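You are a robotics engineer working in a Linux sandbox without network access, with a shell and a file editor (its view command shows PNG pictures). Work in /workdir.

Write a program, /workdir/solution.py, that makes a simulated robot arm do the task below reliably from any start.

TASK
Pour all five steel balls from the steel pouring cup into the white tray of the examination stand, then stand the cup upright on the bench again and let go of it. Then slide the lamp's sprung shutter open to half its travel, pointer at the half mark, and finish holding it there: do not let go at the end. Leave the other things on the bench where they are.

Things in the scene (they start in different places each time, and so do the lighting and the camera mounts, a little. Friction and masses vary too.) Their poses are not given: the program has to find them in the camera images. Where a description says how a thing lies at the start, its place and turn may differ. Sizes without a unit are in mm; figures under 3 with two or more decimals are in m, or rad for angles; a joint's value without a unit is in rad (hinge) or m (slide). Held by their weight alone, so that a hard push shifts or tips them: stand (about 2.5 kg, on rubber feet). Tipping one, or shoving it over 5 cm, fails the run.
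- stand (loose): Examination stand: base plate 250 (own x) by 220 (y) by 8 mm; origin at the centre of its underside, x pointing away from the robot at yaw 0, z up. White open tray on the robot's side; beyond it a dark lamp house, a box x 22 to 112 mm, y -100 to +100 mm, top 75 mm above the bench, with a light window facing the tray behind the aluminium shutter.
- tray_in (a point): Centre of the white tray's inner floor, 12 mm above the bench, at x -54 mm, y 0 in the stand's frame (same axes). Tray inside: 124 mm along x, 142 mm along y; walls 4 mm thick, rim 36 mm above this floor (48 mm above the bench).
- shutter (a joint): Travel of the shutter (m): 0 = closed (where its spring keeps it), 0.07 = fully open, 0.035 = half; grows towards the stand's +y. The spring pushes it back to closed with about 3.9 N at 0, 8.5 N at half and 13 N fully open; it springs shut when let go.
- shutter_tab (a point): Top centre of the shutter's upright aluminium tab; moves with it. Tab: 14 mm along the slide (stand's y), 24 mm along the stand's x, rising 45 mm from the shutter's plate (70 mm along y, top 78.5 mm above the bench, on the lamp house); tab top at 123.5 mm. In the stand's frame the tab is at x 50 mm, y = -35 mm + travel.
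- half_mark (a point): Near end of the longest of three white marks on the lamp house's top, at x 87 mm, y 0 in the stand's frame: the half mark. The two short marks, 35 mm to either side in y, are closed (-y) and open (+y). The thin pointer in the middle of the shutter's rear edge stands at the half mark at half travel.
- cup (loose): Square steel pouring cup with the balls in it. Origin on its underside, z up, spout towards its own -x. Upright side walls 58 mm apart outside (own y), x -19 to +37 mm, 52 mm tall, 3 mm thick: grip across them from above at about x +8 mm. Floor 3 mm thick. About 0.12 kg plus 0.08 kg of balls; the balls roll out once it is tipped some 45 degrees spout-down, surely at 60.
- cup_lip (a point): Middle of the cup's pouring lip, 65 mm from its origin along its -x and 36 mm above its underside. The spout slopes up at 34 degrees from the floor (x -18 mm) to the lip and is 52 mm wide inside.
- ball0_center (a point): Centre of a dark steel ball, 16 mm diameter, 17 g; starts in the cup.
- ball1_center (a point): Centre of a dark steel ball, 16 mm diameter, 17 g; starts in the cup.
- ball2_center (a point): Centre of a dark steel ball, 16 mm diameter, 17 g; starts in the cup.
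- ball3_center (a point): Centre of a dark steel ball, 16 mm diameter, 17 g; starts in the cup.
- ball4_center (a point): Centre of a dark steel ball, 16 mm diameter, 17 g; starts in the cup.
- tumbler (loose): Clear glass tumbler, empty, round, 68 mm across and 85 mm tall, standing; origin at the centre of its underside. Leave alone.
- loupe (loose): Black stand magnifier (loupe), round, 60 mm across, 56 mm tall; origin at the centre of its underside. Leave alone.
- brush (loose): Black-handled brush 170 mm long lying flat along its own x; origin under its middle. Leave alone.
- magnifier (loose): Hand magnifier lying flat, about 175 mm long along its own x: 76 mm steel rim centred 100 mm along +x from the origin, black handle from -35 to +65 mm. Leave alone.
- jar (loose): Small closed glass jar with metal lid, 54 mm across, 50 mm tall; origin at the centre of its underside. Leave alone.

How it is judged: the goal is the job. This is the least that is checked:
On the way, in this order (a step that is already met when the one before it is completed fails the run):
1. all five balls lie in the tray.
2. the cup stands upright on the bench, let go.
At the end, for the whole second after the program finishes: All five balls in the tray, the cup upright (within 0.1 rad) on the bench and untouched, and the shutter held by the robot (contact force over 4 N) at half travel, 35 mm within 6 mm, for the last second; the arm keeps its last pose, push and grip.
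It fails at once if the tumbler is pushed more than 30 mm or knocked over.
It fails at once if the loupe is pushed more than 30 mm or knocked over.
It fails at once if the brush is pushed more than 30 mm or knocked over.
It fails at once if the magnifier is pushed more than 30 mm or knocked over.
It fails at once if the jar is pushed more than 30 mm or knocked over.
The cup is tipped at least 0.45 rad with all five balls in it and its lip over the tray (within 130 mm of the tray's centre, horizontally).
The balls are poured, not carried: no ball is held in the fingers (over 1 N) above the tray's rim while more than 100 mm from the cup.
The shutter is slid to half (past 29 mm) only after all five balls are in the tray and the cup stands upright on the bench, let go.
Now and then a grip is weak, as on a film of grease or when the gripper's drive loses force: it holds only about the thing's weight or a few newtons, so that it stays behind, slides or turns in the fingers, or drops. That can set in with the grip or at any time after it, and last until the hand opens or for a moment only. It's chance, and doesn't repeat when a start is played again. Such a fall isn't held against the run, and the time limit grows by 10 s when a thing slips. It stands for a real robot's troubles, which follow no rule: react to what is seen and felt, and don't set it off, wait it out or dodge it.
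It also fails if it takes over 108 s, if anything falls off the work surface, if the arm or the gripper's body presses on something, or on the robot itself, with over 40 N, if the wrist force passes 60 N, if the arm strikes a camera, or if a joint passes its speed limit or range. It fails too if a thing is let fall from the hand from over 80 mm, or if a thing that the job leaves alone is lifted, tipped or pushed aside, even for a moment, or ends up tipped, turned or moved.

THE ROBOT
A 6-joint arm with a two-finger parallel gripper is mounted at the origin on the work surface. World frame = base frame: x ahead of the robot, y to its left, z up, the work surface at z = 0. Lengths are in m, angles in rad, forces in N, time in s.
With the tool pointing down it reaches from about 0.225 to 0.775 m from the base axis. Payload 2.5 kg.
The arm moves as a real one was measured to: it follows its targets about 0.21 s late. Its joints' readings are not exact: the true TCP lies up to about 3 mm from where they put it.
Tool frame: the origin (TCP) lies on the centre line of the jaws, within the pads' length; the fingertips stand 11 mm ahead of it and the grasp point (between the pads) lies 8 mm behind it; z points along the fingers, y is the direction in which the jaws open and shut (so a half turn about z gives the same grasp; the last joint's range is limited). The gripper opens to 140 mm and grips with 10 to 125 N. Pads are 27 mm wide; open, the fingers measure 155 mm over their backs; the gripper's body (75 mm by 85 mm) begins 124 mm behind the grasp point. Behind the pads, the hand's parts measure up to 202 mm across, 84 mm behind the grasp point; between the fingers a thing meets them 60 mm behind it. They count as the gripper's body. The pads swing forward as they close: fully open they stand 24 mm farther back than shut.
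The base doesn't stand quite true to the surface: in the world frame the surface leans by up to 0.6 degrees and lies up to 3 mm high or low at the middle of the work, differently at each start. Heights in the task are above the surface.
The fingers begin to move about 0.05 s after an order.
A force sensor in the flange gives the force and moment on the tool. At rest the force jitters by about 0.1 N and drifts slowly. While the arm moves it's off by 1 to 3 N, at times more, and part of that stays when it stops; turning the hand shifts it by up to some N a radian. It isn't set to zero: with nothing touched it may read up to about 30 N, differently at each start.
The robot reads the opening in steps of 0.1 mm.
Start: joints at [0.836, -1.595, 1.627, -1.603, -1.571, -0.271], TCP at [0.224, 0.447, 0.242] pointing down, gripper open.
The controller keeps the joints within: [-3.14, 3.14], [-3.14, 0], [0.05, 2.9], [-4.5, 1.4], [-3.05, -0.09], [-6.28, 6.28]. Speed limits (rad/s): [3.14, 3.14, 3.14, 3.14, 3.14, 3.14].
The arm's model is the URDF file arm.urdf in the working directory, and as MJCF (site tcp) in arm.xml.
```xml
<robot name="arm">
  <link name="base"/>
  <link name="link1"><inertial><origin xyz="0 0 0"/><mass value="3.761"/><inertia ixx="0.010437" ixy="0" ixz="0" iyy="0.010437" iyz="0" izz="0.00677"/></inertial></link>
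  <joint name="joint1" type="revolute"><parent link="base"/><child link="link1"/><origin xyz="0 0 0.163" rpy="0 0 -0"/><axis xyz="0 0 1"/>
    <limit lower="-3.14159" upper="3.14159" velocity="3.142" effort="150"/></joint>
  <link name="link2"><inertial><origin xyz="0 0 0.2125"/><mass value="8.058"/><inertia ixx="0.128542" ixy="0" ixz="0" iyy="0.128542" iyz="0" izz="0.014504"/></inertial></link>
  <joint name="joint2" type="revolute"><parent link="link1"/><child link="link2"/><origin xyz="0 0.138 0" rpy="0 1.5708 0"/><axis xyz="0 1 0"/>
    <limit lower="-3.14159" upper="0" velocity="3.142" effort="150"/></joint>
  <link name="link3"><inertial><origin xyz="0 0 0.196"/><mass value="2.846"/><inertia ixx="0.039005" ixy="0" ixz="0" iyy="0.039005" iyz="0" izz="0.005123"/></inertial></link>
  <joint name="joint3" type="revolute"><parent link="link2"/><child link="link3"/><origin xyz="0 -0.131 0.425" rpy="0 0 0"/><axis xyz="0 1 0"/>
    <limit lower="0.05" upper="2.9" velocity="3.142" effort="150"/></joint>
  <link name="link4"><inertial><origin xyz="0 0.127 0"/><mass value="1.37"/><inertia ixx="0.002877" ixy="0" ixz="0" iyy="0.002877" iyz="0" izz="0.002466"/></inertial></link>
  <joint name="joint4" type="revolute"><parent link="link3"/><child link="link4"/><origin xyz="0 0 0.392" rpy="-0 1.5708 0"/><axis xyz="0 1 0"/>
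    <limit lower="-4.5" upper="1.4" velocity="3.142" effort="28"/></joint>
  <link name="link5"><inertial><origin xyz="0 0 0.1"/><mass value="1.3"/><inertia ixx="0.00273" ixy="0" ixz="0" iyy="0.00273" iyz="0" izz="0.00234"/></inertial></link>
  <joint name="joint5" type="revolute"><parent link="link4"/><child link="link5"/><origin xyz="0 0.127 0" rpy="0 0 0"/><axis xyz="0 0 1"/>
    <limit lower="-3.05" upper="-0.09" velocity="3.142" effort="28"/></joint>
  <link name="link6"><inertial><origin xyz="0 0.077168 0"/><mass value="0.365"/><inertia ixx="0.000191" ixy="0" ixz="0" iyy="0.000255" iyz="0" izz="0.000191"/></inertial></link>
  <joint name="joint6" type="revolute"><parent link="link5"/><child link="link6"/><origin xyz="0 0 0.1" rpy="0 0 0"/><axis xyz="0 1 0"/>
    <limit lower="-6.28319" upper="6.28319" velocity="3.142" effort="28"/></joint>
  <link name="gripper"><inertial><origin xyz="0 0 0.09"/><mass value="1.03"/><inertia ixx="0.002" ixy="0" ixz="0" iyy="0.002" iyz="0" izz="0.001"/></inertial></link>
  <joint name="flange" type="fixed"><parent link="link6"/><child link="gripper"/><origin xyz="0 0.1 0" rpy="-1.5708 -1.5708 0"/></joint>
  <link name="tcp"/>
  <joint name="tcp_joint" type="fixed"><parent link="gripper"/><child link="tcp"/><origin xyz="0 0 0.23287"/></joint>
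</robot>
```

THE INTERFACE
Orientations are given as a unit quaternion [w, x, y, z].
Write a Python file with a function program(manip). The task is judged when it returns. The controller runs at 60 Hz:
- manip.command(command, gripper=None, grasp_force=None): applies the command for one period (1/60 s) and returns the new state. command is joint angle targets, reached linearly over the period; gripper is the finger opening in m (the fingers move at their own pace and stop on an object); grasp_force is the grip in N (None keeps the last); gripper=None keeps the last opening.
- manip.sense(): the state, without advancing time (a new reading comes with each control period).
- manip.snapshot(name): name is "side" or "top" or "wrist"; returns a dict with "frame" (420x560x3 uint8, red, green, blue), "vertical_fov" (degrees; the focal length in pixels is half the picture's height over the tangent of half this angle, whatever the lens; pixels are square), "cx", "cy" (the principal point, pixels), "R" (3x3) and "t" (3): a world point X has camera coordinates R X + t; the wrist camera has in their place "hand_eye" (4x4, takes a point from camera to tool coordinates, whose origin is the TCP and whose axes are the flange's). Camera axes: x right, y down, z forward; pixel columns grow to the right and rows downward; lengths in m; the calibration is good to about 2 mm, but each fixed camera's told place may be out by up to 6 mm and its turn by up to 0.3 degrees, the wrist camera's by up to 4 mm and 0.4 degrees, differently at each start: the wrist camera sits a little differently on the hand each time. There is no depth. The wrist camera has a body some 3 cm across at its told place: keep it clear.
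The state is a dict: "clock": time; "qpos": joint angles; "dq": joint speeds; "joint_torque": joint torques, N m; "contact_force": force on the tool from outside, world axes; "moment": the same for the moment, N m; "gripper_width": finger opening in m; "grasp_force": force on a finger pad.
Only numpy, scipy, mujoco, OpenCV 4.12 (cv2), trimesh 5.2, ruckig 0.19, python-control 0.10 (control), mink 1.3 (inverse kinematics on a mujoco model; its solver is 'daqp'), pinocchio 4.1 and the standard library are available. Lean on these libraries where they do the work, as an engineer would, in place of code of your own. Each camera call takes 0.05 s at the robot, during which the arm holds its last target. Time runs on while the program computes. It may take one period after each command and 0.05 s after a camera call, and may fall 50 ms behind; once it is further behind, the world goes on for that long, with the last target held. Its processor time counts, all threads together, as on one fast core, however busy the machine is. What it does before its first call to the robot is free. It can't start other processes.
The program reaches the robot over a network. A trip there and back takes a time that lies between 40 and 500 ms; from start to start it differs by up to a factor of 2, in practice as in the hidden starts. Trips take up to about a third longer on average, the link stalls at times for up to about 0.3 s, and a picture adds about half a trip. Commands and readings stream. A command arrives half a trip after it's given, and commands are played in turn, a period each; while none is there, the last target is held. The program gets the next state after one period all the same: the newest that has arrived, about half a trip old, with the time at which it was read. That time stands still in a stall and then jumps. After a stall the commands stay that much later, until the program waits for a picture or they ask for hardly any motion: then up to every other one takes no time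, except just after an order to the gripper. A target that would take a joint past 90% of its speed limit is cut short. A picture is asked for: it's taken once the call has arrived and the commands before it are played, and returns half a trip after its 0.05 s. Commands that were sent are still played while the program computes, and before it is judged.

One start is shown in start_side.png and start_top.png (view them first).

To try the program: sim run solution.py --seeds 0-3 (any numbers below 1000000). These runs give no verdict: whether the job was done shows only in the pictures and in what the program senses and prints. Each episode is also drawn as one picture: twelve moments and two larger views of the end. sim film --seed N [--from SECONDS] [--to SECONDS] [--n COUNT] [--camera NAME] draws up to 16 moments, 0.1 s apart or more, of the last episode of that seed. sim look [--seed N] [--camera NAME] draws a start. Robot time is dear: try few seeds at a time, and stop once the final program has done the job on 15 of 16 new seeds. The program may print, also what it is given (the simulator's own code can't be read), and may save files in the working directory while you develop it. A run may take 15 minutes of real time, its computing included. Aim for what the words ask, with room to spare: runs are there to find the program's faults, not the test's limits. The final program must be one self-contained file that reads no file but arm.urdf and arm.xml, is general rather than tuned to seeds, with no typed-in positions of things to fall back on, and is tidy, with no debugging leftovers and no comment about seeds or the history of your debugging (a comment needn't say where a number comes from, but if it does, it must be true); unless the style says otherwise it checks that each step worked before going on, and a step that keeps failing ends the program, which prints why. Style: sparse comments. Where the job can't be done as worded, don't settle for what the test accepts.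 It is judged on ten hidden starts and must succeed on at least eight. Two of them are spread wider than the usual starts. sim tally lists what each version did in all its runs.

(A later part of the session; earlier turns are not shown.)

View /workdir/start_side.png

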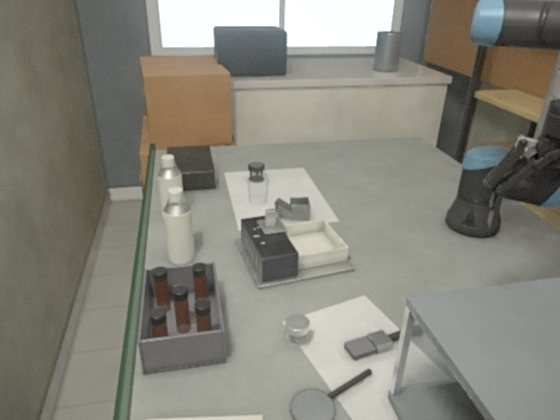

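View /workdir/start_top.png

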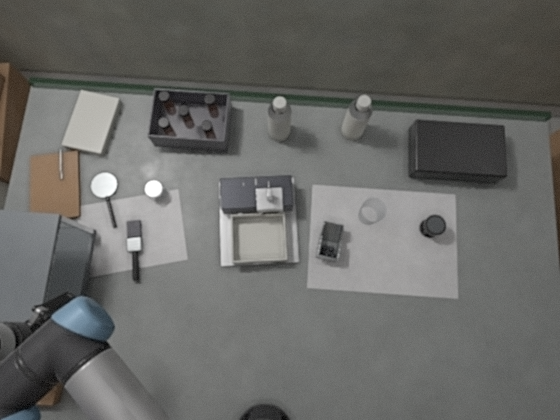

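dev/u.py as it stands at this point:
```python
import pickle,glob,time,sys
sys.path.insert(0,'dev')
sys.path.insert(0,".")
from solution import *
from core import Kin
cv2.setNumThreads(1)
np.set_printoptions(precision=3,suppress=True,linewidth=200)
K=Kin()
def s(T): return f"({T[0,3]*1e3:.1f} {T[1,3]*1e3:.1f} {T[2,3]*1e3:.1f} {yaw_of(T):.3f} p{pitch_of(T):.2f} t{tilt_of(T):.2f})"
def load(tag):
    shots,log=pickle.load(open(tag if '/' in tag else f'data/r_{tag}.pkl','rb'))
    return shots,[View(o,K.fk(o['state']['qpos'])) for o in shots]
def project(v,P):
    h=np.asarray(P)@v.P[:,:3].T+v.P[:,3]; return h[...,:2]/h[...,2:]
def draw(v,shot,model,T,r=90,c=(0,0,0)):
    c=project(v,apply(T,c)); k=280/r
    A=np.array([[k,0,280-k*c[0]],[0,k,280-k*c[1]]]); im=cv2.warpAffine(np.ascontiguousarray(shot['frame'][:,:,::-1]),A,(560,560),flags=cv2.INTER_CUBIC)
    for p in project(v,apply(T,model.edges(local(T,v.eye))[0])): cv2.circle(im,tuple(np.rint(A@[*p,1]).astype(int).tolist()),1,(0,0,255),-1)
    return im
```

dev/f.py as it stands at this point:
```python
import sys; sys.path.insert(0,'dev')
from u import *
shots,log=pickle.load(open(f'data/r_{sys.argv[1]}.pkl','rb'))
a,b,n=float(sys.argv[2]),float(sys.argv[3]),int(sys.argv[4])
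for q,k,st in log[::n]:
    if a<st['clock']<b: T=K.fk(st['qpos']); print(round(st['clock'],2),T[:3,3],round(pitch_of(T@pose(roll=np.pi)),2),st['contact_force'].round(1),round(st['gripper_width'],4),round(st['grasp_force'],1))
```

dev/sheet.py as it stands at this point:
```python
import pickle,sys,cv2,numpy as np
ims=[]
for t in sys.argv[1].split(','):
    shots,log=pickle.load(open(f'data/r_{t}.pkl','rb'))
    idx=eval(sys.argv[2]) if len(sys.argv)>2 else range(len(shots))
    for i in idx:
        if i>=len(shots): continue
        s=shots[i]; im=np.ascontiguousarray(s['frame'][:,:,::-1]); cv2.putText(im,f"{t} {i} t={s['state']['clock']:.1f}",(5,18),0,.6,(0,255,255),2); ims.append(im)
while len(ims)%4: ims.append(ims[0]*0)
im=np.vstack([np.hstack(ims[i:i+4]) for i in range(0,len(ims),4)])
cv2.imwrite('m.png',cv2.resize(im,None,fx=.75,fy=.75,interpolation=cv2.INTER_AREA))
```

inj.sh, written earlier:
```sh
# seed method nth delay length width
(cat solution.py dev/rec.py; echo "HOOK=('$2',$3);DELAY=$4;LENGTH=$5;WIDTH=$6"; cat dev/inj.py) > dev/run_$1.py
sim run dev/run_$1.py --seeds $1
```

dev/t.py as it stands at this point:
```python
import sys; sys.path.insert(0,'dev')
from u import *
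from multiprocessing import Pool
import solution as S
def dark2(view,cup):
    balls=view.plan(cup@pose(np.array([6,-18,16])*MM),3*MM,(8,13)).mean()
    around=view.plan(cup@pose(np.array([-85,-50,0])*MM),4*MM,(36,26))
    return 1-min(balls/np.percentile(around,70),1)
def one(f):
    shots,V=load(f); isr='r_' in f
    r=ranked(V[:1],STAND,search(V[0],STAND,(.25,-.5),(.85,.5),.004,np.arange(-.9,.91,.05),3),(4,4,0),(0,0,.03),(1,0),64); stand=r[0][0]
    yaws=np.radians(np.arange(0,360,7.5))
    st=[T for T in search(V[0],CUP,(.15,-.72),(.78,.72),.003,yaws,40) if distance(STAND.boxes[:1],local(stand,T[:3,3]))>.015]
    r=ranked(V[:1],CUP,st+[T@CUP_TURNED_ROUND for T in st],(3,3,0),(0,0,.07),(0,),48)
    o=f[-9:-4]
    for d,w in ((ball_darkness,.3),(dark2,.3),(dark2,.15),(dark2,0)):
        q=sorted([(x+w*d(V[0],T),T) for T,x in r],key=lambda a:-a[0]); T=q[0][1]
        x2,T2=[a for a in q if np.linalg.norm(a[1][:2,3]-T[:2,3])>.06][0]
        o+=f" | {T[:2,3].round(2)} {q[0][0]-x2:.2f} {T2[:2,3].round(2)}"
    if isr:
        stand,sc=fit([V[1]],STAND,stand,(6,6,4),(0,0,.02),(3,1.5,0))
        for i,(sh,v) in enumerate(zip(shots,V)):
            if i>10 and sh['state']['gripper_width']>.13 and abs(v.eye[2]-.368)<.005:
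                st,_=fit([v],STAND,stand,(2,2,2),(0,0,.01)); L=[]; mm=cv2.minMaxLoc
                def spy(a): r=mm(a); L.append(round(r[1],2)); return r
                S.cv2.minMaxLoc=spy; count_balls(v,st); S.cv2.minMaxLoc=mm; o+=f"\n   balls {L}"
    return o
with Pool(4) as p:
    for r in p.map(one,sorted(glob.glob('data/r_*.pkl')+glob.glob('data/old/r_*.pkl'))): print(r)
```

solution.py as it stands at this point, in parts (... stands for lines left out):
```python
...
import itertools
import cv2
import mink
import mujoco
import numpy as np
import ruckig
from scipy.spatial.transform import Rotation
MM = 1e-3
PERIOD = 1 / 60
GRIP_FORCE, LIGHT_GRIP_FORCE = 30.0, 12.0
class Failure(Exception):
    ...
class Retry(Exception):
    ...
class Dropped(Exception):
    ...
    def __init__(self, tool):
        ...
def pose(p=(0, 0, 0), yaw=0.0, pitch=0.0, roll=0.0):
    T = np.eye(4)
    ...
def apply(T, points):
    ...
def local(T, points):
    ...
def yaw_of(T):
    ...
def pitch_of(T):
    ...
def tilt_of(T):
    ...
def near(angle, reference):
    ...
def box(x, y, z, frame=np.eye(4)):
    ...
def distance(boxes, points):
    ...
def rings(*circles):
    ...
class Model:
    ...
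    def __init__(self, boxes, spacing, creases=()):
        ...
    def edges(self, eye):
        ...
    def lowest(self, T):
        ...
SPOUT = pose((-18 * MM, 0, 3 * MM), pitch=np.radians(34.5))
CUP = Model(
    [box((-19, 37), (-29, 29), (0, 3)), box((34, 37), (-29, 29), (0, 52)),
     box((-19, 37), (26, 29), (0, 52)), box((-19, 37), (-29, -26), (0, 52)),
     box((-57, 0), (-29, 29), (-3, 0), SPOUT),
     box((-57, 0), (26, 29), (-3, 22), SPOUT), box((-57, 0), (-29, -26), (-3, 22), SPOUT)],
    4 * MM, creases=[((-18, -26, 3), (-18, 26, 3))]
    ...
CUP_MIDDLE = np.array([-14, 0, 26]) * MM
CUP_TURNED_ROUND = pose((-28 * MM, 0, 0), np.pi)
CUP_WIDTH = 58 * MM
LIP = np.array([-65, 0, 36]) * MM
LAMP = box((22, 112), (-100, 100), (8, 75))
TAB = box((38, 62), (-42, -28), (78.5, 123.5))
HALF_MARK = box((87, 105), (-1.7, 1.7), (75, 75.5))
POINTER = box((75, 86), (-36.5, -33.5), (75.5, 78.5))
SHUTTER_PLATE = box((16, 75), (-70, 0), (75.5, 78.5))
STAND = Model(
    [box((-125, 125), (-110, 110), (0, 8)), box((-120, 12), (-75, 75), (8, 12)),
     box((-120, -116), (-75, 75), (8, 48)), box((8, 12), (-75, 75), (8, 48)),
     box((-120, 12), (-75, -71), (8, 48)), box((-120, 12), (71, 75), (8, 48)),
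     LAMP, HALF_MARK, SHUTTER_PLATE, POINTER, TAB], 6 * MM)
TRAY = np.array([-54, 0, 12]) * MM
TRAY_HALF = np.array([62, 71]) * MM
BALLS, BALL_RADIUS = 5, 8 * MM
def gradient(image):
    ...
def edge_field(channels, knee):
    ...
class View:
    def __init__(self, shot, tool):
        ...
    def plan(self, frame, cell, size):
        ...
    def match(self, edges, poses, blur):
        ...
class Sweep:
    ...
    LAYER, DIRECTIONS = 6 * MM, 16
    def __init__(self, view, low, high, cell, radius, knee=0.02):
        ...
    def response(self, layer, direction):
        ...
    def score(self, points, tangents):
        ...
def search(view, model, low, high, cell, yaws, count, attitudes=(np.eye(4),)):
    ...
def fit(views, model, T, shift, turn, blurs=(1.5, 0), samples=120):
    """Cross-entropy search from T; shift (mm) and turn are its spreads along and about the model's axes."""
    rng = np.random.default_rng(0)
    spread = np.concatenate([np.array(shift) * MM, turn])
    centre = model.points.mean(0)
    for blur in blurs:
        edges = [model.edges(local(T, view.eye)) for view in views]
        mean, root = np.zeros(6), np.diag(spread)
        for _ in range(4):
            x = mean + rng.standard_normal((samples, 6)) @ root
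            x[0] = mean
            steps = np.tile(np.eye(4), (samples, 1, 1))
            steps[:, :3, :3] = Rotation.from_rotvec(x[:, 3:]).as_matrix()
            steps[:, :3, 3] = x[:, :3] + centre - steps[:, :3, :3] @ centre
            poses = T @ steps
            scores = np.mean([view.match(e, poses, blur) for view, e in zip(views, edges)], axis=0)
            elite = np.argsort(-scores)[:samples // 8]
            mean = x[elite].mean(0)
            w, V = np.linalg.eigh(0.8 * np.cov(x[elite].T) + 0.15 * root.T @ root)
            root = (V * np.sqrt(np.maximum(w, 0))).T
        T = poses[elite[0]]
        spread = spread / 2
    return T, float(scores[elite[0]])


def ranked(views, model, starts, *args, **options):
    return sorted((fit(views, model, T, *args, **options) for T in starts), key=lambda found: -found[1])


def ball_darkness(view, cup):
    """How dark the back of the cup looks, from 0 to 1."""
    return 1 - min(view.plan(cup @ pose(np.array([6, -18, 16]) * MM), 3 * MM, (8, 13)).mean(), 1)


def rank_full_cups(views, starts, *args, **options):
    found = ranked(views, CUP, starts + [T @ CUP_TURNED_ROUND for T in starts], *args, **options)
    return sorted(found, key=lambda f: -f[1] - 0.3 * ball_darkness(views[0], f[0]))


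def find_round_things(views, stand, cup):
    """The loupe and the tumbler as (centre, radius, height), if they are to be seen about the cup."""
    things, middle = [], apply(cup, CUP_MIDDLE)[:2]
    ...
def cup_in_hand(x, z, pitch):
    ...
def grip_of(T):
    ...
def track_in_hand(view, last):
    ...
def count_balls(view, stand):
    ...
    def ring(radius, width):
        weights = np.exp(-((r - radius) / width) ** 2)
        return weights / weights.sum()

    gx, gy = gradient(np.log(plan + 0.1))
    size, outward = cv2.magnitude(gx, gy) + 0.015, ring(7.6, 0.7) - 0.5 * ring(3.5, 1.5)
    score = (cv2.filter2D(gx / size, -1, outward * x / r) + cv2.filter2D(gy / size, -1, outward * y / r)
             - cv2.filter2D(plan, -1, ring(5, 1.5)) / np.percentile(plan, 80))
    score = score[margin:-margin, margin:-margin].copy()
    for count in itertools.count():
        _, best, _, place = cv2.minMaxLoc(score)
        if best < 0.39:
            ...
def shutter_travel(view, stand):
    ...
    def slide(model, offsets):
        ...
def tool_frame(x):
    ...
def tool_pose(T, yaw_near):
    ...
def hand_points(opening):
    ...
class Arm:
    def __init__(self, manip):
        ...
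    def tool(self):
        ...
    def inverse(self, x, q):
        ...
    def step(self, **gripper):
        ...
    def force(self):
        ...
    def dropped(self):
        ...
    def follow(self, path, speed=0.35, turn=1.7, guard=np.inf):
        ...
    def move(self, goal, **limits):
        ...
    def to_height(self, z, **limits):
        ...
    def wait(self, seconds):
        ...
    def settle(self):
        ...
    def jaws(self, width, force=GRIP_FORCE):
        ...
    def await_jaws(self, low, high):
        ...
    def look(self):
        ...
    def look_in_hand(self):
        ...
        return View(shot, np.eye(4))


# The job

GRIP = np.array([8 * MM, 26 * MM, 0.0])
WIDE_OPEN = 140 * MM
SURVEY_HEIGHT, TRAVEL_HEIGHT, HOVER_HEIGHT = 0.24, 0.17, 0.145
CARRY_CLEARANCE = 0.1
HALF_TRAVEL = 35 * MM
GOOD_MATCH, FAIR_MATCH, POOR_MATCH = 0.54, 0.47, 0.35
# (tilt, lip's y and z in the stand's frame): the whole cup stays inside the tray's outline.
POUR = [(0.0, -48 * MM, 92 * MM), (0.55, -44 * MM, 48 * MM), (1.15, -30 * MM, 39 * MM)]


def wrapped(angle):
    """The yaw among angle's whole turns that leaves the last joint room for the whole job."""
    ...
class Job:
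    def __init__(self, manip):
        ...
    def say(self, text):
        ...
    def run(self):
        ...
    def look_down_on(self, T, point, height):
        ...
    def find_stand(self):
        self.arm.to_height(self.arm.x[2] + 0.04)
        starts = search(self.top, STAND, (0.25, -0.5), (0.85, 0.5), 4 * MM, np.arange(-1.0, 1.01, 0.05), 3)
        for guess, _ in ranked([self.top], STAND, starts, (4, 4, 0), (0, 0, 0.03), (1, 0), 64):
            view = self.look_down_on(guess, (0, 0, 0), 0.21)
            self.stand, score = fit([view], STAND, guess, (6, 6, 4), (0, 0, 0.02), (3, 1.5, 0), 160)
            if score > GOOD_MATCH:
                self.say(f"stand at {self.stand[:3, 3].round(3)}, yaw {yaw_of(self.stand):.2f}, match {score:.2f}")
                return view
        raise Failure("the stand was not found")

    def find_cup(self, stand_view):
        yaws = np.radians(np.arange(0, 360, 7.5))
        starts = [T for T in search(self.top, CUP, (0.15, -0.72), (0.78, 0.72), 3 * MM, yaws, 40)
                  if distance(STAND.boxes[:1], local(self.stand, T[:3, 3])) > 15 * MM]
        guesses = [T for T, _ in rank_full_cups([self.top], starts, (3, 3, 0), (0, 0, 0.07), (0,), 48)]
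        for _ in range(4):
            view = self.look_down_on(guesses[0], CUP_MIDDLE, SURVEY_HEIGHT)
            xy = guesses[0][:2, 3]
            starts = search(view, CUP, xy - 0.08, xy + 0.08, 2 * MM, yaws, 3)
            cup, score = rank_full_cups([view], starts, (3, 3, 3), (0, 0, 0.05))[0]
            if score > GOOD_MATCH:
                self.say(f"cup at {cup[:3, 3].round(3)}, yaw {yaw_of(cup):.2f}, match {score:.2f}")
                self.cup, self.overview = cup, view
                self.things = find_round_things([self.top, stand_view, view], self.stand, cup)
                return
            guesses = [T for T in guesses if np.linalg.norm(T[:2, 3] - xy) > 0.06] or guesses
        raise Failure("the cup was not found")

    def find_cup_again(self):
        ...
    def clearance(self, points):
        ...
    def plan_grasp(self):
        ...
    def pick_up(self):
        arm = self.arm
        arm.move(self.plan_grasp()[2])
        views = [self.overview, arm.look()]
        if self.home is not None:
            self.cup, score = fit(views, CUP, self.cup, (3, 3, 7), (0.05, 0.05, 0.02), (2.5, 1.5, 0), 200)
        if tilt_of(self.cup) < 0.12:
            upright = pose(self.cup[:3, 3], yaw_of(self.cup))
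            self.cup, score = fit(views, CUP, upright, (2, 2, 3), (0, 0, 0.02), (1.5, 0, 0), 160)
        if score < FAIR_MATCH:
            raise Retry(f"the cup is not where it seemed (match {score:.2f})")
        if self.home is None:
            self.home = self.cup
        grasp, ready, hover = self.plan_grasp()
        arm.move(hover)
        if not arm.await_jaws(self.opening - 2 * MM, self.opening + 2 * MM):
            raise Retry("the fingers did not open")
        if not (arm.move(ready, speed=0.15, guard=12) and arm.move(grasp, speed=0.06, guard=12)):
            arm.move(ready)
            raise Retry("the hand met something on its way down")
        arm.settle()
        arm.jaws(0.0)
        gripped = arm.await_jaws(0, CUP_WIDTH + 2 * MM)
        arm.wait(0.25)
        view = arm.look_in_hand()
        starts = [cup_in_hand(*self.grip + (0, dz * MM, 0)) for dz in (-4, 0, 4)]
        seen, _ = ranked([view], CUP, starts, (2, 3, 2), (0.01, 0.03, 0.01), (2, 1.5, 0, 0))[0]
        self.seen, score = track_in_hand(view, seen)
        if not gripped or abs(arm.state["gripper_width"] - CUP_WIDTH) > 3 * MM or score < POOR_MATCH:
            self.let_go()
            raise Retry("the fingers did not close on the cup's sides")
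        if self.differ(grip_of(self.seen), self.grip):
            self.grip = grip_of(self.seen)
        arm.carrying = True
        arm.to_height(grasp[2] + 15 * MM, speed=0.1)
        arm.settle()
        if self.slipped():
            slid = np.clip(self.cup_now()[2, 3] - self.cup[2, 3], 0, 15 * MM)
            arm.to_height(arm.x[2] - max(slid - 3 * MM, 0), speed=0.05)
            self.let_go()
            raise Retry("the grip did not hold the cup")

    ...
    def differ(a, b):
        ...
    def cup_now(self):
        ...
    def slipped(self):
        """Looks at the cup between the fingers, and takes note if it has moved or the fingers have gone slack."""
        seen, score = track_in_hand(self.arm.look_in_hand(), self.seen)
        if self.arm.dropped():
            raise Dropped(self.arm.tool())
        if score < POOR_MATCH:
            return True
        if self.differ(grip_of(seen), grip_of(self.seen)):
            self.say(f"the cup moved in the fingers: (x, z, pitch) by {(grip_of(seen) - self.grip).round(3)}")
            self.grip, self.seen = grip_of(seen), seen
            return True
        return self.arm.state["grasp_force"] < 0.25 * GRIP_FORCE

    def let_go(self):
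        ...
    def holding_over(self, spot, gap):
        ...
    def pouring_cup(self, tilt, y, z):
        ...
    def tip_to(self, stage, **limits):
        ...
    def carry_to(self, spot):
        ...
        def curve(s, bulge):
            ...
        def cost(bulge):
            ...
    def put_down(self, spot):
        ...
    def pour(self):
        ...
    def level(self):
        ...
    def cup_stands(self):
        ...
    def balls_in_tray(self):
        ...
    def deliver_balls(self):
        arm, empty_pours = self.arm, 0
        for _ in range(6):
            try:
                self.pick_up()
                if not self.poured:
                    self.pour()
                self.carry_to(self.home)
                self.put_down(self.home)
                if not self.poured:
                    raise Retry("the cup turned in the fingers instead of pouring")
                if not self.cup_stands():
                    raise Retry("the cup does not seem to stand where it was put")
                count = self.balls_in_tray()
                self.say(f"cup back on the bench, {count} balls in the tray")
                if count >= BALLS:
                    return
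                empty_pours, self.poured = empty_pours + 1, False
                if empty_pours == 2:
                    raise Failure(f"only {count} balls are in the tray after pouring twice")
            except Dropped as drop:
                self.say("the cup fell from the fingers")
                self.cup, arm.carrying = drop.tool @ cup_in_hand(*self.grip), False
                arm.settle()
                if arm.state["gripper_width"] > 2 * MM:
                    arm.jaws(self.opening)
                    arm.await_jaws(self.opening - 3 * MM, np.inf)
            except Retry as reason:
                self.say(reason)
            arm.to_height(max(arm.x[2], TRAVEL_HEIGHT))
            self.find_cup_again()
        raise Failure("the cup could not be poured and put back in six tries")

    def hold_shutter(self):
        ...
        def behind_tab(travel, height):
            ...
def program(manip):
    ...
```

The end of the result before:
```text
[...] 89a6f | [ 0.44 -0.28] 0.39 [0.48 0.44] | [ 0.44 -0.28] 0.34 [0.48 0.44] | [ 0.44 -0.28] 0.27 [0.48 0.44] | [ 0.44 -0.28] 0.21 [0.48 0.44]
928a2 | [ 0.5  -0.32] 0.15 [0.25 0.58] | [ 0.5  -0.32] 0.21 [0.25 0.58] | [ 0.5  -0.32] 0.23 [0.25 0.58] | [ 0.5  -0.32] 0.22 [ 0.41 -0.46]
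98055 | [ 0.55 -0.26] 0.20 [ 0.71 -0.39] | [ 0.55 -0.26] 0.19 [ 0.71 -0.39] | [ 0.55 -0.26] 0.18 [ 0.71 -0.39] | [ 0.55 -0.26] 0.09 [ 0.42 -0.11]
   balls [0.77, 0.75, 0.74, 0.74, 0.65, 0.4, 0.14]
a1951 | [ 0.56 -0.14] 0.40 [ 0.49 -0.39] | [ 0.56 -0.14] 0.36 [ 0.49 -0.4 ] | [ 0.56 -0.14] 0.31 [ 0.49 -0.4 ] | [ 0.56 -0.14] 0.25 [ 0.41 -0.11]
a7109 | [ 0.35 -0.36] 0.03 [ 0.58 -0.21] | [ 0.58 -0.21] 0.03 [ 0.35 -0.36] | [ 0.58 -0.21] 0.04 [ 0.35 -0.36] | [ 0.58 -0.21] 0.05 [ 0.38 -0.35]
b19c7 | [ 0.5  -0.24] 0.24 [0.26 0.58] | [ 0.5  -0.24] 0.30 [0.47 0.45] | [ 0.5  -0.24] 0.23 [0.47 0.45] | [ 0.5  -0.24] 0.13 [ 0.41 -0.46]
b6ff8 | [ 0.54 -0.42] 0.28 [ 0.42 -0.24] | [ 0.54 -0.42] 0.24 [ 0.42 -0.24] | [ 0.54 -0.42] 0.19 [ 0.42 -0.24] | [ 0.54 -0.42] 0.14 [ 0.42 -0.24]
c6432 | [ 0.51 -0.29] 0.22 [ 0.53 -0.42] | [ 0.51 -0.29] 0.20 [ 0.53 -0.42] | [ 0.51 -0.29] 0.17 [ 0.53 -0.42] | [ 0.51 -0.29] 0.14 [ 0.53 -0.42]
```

```bash
cd /workdir; python - <<'E'
s=open('solution.py').read()
def rep(a,b):
    global s
    assert s.count(a)==1,(s.count(a),a); s=s.replace(a,b)
a=s.index('def ball_darkness'); b=s.index('def rank_full_cups')
s=s[:a]+'''def ball_darkness(view, cup):
    """How much darker than its surroundings the back of the cup looks, from 0 to 1."""
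    balls = view.plan(cup @ pose(np.array([6, -18, 16]) * MM), 3 * MM, (8, 13))
    around = view.plan(cup @ pose(np.array([-85, -50, 0]) * MM), 4 * MM, (36, 26))
    return 1 - min(balls.mean() / (np.percentile(around, 70) + 1e-6), 1)


'''+s[b:]
rep("best < 0.39","best < 0.43")
rep("self.look_down_on(guess, (0, 0, 0), 0.21)","self.look_down_on(guess, (0, 0, 0), SURVEY_HEIGHT)")
rep("= 0.24, 0.17, 0.145","= 0.245, 0.17, 0.145")
rep('''        for _ in range(4):
            view = self.look_down_on(guesses[0]''','''        for _ in range(6):
            view = self.look_down_on(guesses[0]''')
rep('''        if self.arm.dropped():
            raise Dropped(self.arm.tool())
''','''        below_pads = grip_of(seen)[1] > 56 * MM and self.arm.state["grasp_force"] < 0.5
        if self.arm.dropped() or below_pads:
            raise Dropped(self.arm.tool())
''')
open('solution.py','w').write(s)
E
cat > dev/t.py <<'E'
import sys; sys.path.insert(0,'dev')
from u import *
from multiprocessing import Pool
def one(f):
    shots,V=load(f); yaws=np.radians(np.arange(0,360,7.5)); o=f[-9:-4]
    for i in (1,2):
        v=V[i]; c=v.eye[:2]
        st=search(v,CUP,c-.25,c+.25,.002,yaws,14)
        r=rank_full_cups([v],st,(3,3,3),(0,0,.05)); out=[]
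        for T,x in r:
            if all(np.linalg.norm(T[:2,3]-p)>.07 for p,_,_ in out): out.append((T[:2,3],x,ball_darkness(v,T)))
        o+=' |'+' '.join(f"{x:.2f}/{d:.2f}" for p,x,d in out[:3])
    v=V[2]; T=r[0][0]; fl=[(x,ball_darkness(v,U)) for U,x in r if np.linalg.norm(U[:2,3]-T[:2,3])<.06 and U[:3,0]@T[:3,0]<0][:1]
    return o+f" flip {np.array(fl)}"
with Pool(4) as p:
    for r in p.map(one,sorted(glob.glob('data/r_*.pkl')+glob.glob('data/old/r_*.pkl'))): print(r)
E
OMP_NUM_THREADS=1 python dev/t.py
```

```text
23d0e |0.52/0.32 0.34/0.62 0.37/0.49 |0.69/0.49 0.39/0.00 0.15/0.37 flip [[0.597 0.326]]
26de4 |0.40/0.48 0.41/0.40 0.36/0.52 |0.69/0.77 0.44/0.72 0.29/0.42 flip [[0.604 0.386]]
3f0dd |0.42/0.44 0.37/0.59 0.45/0.18 |0.73/0.73 0.43/0.66 0.19/0.76 flip [[0.582 0.51 ]]
9707e |0.43/0.65 0.36/0.63 0.37/0.27 |0.68/0.74 0.36/0.58 0.33/0.38 flip [[0.544 0.26 ]]
00fe1 |0.41/0.52 0.35/0.62 0.47/0.19 |0.70/0.57 0.38/0.70 0.42/0.40 flip [[0.588 0.389]]
03c40 |0.44/0.58 0.41/0.42 0.38/0.46 |0.67/0.47 0.43/0.65 0.34/0.32 flip [[0.622 0.339]]
06bd2 |0.44/0.66 0.40/0.17 0.34/0.28 |0.45/0.48 0.32/0.46 0.32/0.28 flip [[0.383 0.361]]
12bf9 |0.44/0.61 0.40/0.63 0.40/0.24 |0.73/0.79 0.41/0.61 0.39/0.56 flip [[0.653 0.528]]
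4fb12 |0.44/0.63 0.37/0.52 0.44/0.30 |0.73/0.69 0.44/0.47 0.32/0.59 flip [[0.633 0.51 ]]
59c81 |0.40/0.69 0.39/0.58 0.41/0.20 |0.71/0.61 0.39/0.53 0.35/0.60 flip [[0.618 0.347]]
6d866 |0.46/0.71 0.44/0.22 0.36/0.33 |0.70/0.79 0.42/0.69 0.38/0.39 flip [[0.613 0.   ]]
793ba |0.39/0.63 0.42/0.50 0.37/0.54 |0.75/0.62 0.44/0.41 0.38/0.47 flip [[0.624 0.494]]
88a41 |0.45/0.52 0.41/0.64 0.40/0.47 |0.69/0.76 0.42/0.65 0.45/0.49 flip [[0.628 0.147]]
89a6f |0.46/0.69 0.38/0.66 0.39/0.49 |0.73/0.81 0.42/0.70 0.43/0.55 flip [[0.638 0.   ]]
928a2 |0.47/0.66 0.40/0.53 0.40/0.50 |0.68/0.75 0.35/0.52 0.32/0.32 flip [[0.603 0.241]]
98055 |0.38/0.63 0.38/0.42 0.32/0.29 |0.64/0.61 0.46/0.62 0.31/0.57 flip [[0.575 0.342]]
a1951 |0.44/0.50 0.39/0.20 0.41/0.01 |0.75/0.78 0.51/0.61 0.30/0.37 flip [[0.665 0.525]]
a7109 |0.42/0.60 0.37/0.46 0.32/0.45 |0.75/0.69 0.46/0.58 0.39/0.62 flip [[0.641 0.324]]
b19c7 |0.45/0.68 0.42/0.59 0.41/0.33 |0.72/0.83 0.43/0.49 0.42/0.50 flip [[0.626 0.   ]]
b6ff8 |0.40/0.55 0.40/0.51 0.36/0.32 |0.64/0.62 0.46/0.56 0.32/0.44 flip [[0.602 0.051]]
c6432 |0.47/0.65 0.38/0.59 0.44/0.37 |0.71/0.62 0.39/0.39 0.30/0.34 flip [[0.616 0.   ]]
```

```bash
cd /workdir; python - <<'E'
s=open('solution.py').read()
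def rep(a,b):
    global s
    assert s.count(a)==1,(s.count(a),a); s=s.replace(a,b)
rep("= 0.54, 0.47, 0.35","= 0.57, 0.48, 0.35")
rep('''        if self.home is not None:
            self.cup, score = fit(''','''        if self.home is None:
            self.cup, score = rank_full_cups(views, [self.cup], (3, 3, 3), (0, 0, 0.02))[0]
        else:
            self.cup, score = fit(''')
open('solution.py','w').write(s)
E
bash dev/inj.sh 21 level 1 65 20 0.064 | grep -v drawn; bash dev/inj.sh 22 carry_to 2 52 20 0.064| grep -v drawn; bash dev/inj.sh 23 tip_to 3 45 20 0.064| grep -v drawn
```

```text
seed 21: ran (77.08 s, 3.5 s of it while the program computed)
  peaks (forces smoothed over 0.04 s; joint_speed as a share of its limit): {'wrist_N': 20.0, 'joint_speed': 0.66}
  printed:
      3.7 s  stand at [0.476 0.031 0.001], yaw -0.23, match 0.80
      7.5 s  cup at [ 0.464 -0.292 -0.001], yaw 2.89, match 0.75
    INJECT 25.75
     26.6 s  the cup fell from the fingers
     29.2 s  cup now at [0.408 0.083 0.017], tilt 0.02, match 0.74
     36.8 s  the cup moved in the fingers: (x, z, pitch) by [0.001 0.006 0.048]
     38.3 s  the grip did not hold the cup
     40.1 s  cup now at [0.406 0.083 0.011], tilt 0.04, match 0.70
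     45.9 s  the hand met something on its way down
     48.4 s  cup now at [0.4   0.085 0.005], tilt 0.09, match 0.73
     68.2 s  cup back on the bench, 5 balls in the tray
     75.6 s  shutter at 34.8 mm, pushed with 9.3 N
    done: balls in the tray, cup on the bench, shutter held at half
    tag e33fd
1 run
seed 22: ran (63.88 s, 3.17 s of it while the program computed)
  peaks (forces smoothed over 0.04 s; joint_speed as a share of its limit): {'wrist_N': 8.79, 'joint_speed': 0.32}
  printed:
      3.9 s  stand at [ 0.493 -0.018 -0.005], yaw 0.09, match 0.80
      6.7 s  cup at [ 0.609 -0.27  -0.004], yaw 0.22, match 0.71
    INJECT 27.925
     29.1 s  the cup fell from the fingers
     34.1 s  cup now at [ 0.441 -0.018  0.019], tilt 0.35, match 0.66
     55.0 s  cup back on the bench, 6 balls in the tray
     62.4 s  shutter at 34.8 mm, pushed with 8.6 N
    done: balls in the tray, cup on the bench, shutter held at half
    tag 7db7e
1 run
seed 23: ran (73.14 s, 2.83 s of it while the program computed)
  peaks (forces smoothed over 0.04 s; joint_speed as a share of its limit): {'wrist_N': 9.58, 'joint_speed': 0.45}
  printed:
      3.8 s  stand at [0.488 0.166 0.002], yaw -0.22, match 0.81
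      7.8 s  cup at [ 0.461 -0.467  0.004], yaw -1.13, match 0.72
    INJECT 24.7583
     25.8 s  the cup fell from the fingers
     29.7 s  cup now at [0.447 0.21  0.012], tilt 0.07, match 0.71
     61.6 s  cup back on the bench, 5 balls in the tray
     69.4 s  shutter at 32.6 mm, pushed with 8.8 N
     71.6 s  shutter at 35.0 mm, pushed with 9.6 N
    done: balls in the tray, cup on the bench, shutter held at half
    tag 92bef
1 run
```

```bash
cd /workdir; python dev/f.py e33fd 33 48 15; python dev/sheet.py e33fd,7db7e 'range(9,17)'
```

View /workdir/m.png

```text
33.25 [0.409 0.09  0.104] 0.0 [-5.2  6.8 -0.7] 0.076 0.0
33.5 [0.409 0.09  0.09 ] 0.0 [-5.3  5.4 -0.4] 0.076 0.0
33.75 [0.409 0.09  0.076] -0.0 [-5.3  4.5 -1. ] 0.076 0.0
34.0 [0.409 0.09  0.065] -0.0 [-6.3  6.  -0.6] 0.076 0.0
34.25 [0.409 0.09  0.062] 0.0 [-5.6  5.5 -0.2] 0.076 0.0
34.5 [0.409 0.09  0.062] -0.0 [-5.7  5.3 -0.4] 0.076 0.0
34.75 [0.409 0.09  0.062] -0.0 [-5.9  5.9  4.6] 0.0564 30.5
35.44 [0.409 0.09  0.062] -0.0 [-5.8  5.8  4.5] 0.0564 30.5
35.69 [0.409 0.09  0.062] -0.0 [-5.   5.8  0.9] 0.0564 30.2
35.94 [0.409 0.09  0.066] -0.0 [-5.9  5.  -1.9] 0.0564 30.1
36.19 [0.409 0.09  0.074] -0.0 [-5.5  5.6 -1.4] 0.0564 30.1
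36.44 [0.409 0.09  0.076] 0.0 [-5.9  5.5 -1.7] 0.0564 30.1
37.09 [0.409 0.09  0.076] 0.0 [-5.7  5.6 -1.6] 0.0564 30.1
37.34 [0.409 0.09  0.076] 0.0 [-5.8  5.5 -0.6] 0.0749 0.0
37.59 [0.409 0.09  0.076] 0.0 [-5.8  5.7 -0.6] 0.076 0.0
37.84 [0.409 0.09  0.077] 0.0 [-5.7  5.4 -0.6] 0.076 0.0
38.09 [0.409 0.09  0.087] 0.0 [-6.2  6.1 -2.7] 0.076 0.0
38.34 [0.41 0.09 0.13] -0.0 [-4.5  5.3 -0.1] 0.076 0.0
38.59 [0.41  0.09  0.163] -0.0 [-5.8  5.6 -0.8] 0.076 0.0
38.84 [0.409 0.09  0.169] -0.0 [-5.5  5.9 -0.6] 0.1088 0.0
39.09 [0.407 0.075 0.175] -0.0 [-6.4  8.  -0.8] 0.14 0.0
39.34 [0.401 0.041 0.186] 0.0 [-7.7  6.1 -1.4] 0.14 0.0
39.59 [0.399 0.029 0.19 ] 0.0 [-5.6  5.7 -0.7] 0.14 0.0
40.56 [0.399 0.027 0.19 ] -0.0 [-5.8  6.2 -0.8] 0.14 0.0
40.81 [0.399 0.027 0.19 ] 0.0 [-5.6  6.  -0.9] 0.1281 0.0
41.06 [0.399 0.033 0.186] 0.0 [-5.8  6.   0.3] 0.076 0.0
41.31 [0.403 0.063 0.165] 0.01 [-4.8  4.4 -0.4] 0.076 0.0
41.56 [0.405 0.088 0.148] 0.01 [-4.8  5.  -0.9] 0.076 0.0
41.81 [0.405 0.092 0.145] 0.01 [-5.8  5.2 -0.8] 0.076 0.0
42.52 [0.405 0.093 0.145] 0.01 [-5.8  4.9 -0.5] 0.076 0.0
42.77 [0.405 0.093 0.145] 0.01 [-5.8  4.9 -0.5] 0.076 0.0
43.02 [0.407 0.093 0.145] 0.04 [-5.6  5.7 -0.9] 0.076 0.0
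43.27 [0.408 0.093 0.145] 0.07 [-6.6  5.2 -0. ] 0.076 0.0
43.52 [0.409 0.093 0.139] 0.07 [-6.1  5.3  0.1] 0.076 0.0
43.77 [0.409 0.093 0.115] 0.07 [-6.7  5.3 -1.4] 0.076 0.0
44.02 [0.409 0.093 0.091] 0.08 [-5.5  5.2 -0.8] 0.076 0.0
44.27 [0.409 0.093 0.084] 0.08 [-6.1  4.9 -0.6] 0.076 0.0
44.52 [0.408 0.093 0.079] 0.07 [-5.9  5.1 -0.6] 0.076 0.0
44.77 [0.407 0.092 0.068] 0.08 [-6.7  5.  -0.5] 0.076 0.0
45.02 [0.406 0.091 0.053] 0.07 [-9.6  5.8 25.3] 0.076 13.0
45.27 [0.405 0.091 0.04 ] 0.08 [-8.   5.2  2.2] 0.076 1.3
45.52 [0.404 0.09  0.034] 0.08 [-7.4  6.2  0.9] 0.076 1.0
45.77 [0.405 0.091 0.041] 0.08 [-5.1  5.5 -1.4] 0.076 0.5
46.02 [0.408 0.092 0.07 ] 0.07 [-5.1  6.2 -0.1] 0.076 0.0
46.27 [0.409 0.093 0.082] 0.08 [-6.3  5.4 -1.9] 0.076 0.0
46.52 [0.409 0.093 0.104] 0.08 [-5.7  5.4 -2. ] 0.076 0.0
46.77 [0.409 0.093 0.149] 0.07 [-6.8  5.4  0.7] 0.076 0.0
47.02 [0.409 0.093 0.167] 0.07 [-6.1  5.  -0.1] 0.1046 0.0
47.27 [0.404 0.081 0.174] 0.06 [-3.9  6.  -2. ] 0.14 0.0
47.52 [0.394 0.049 0.185] 0.02 [-6.4  5.  -0.6] 0.14 0.0
47.77 [0.389 0.037 0.19 ] 0.0 [-6.1  5.1 -0.6] 0.14 0.0
```

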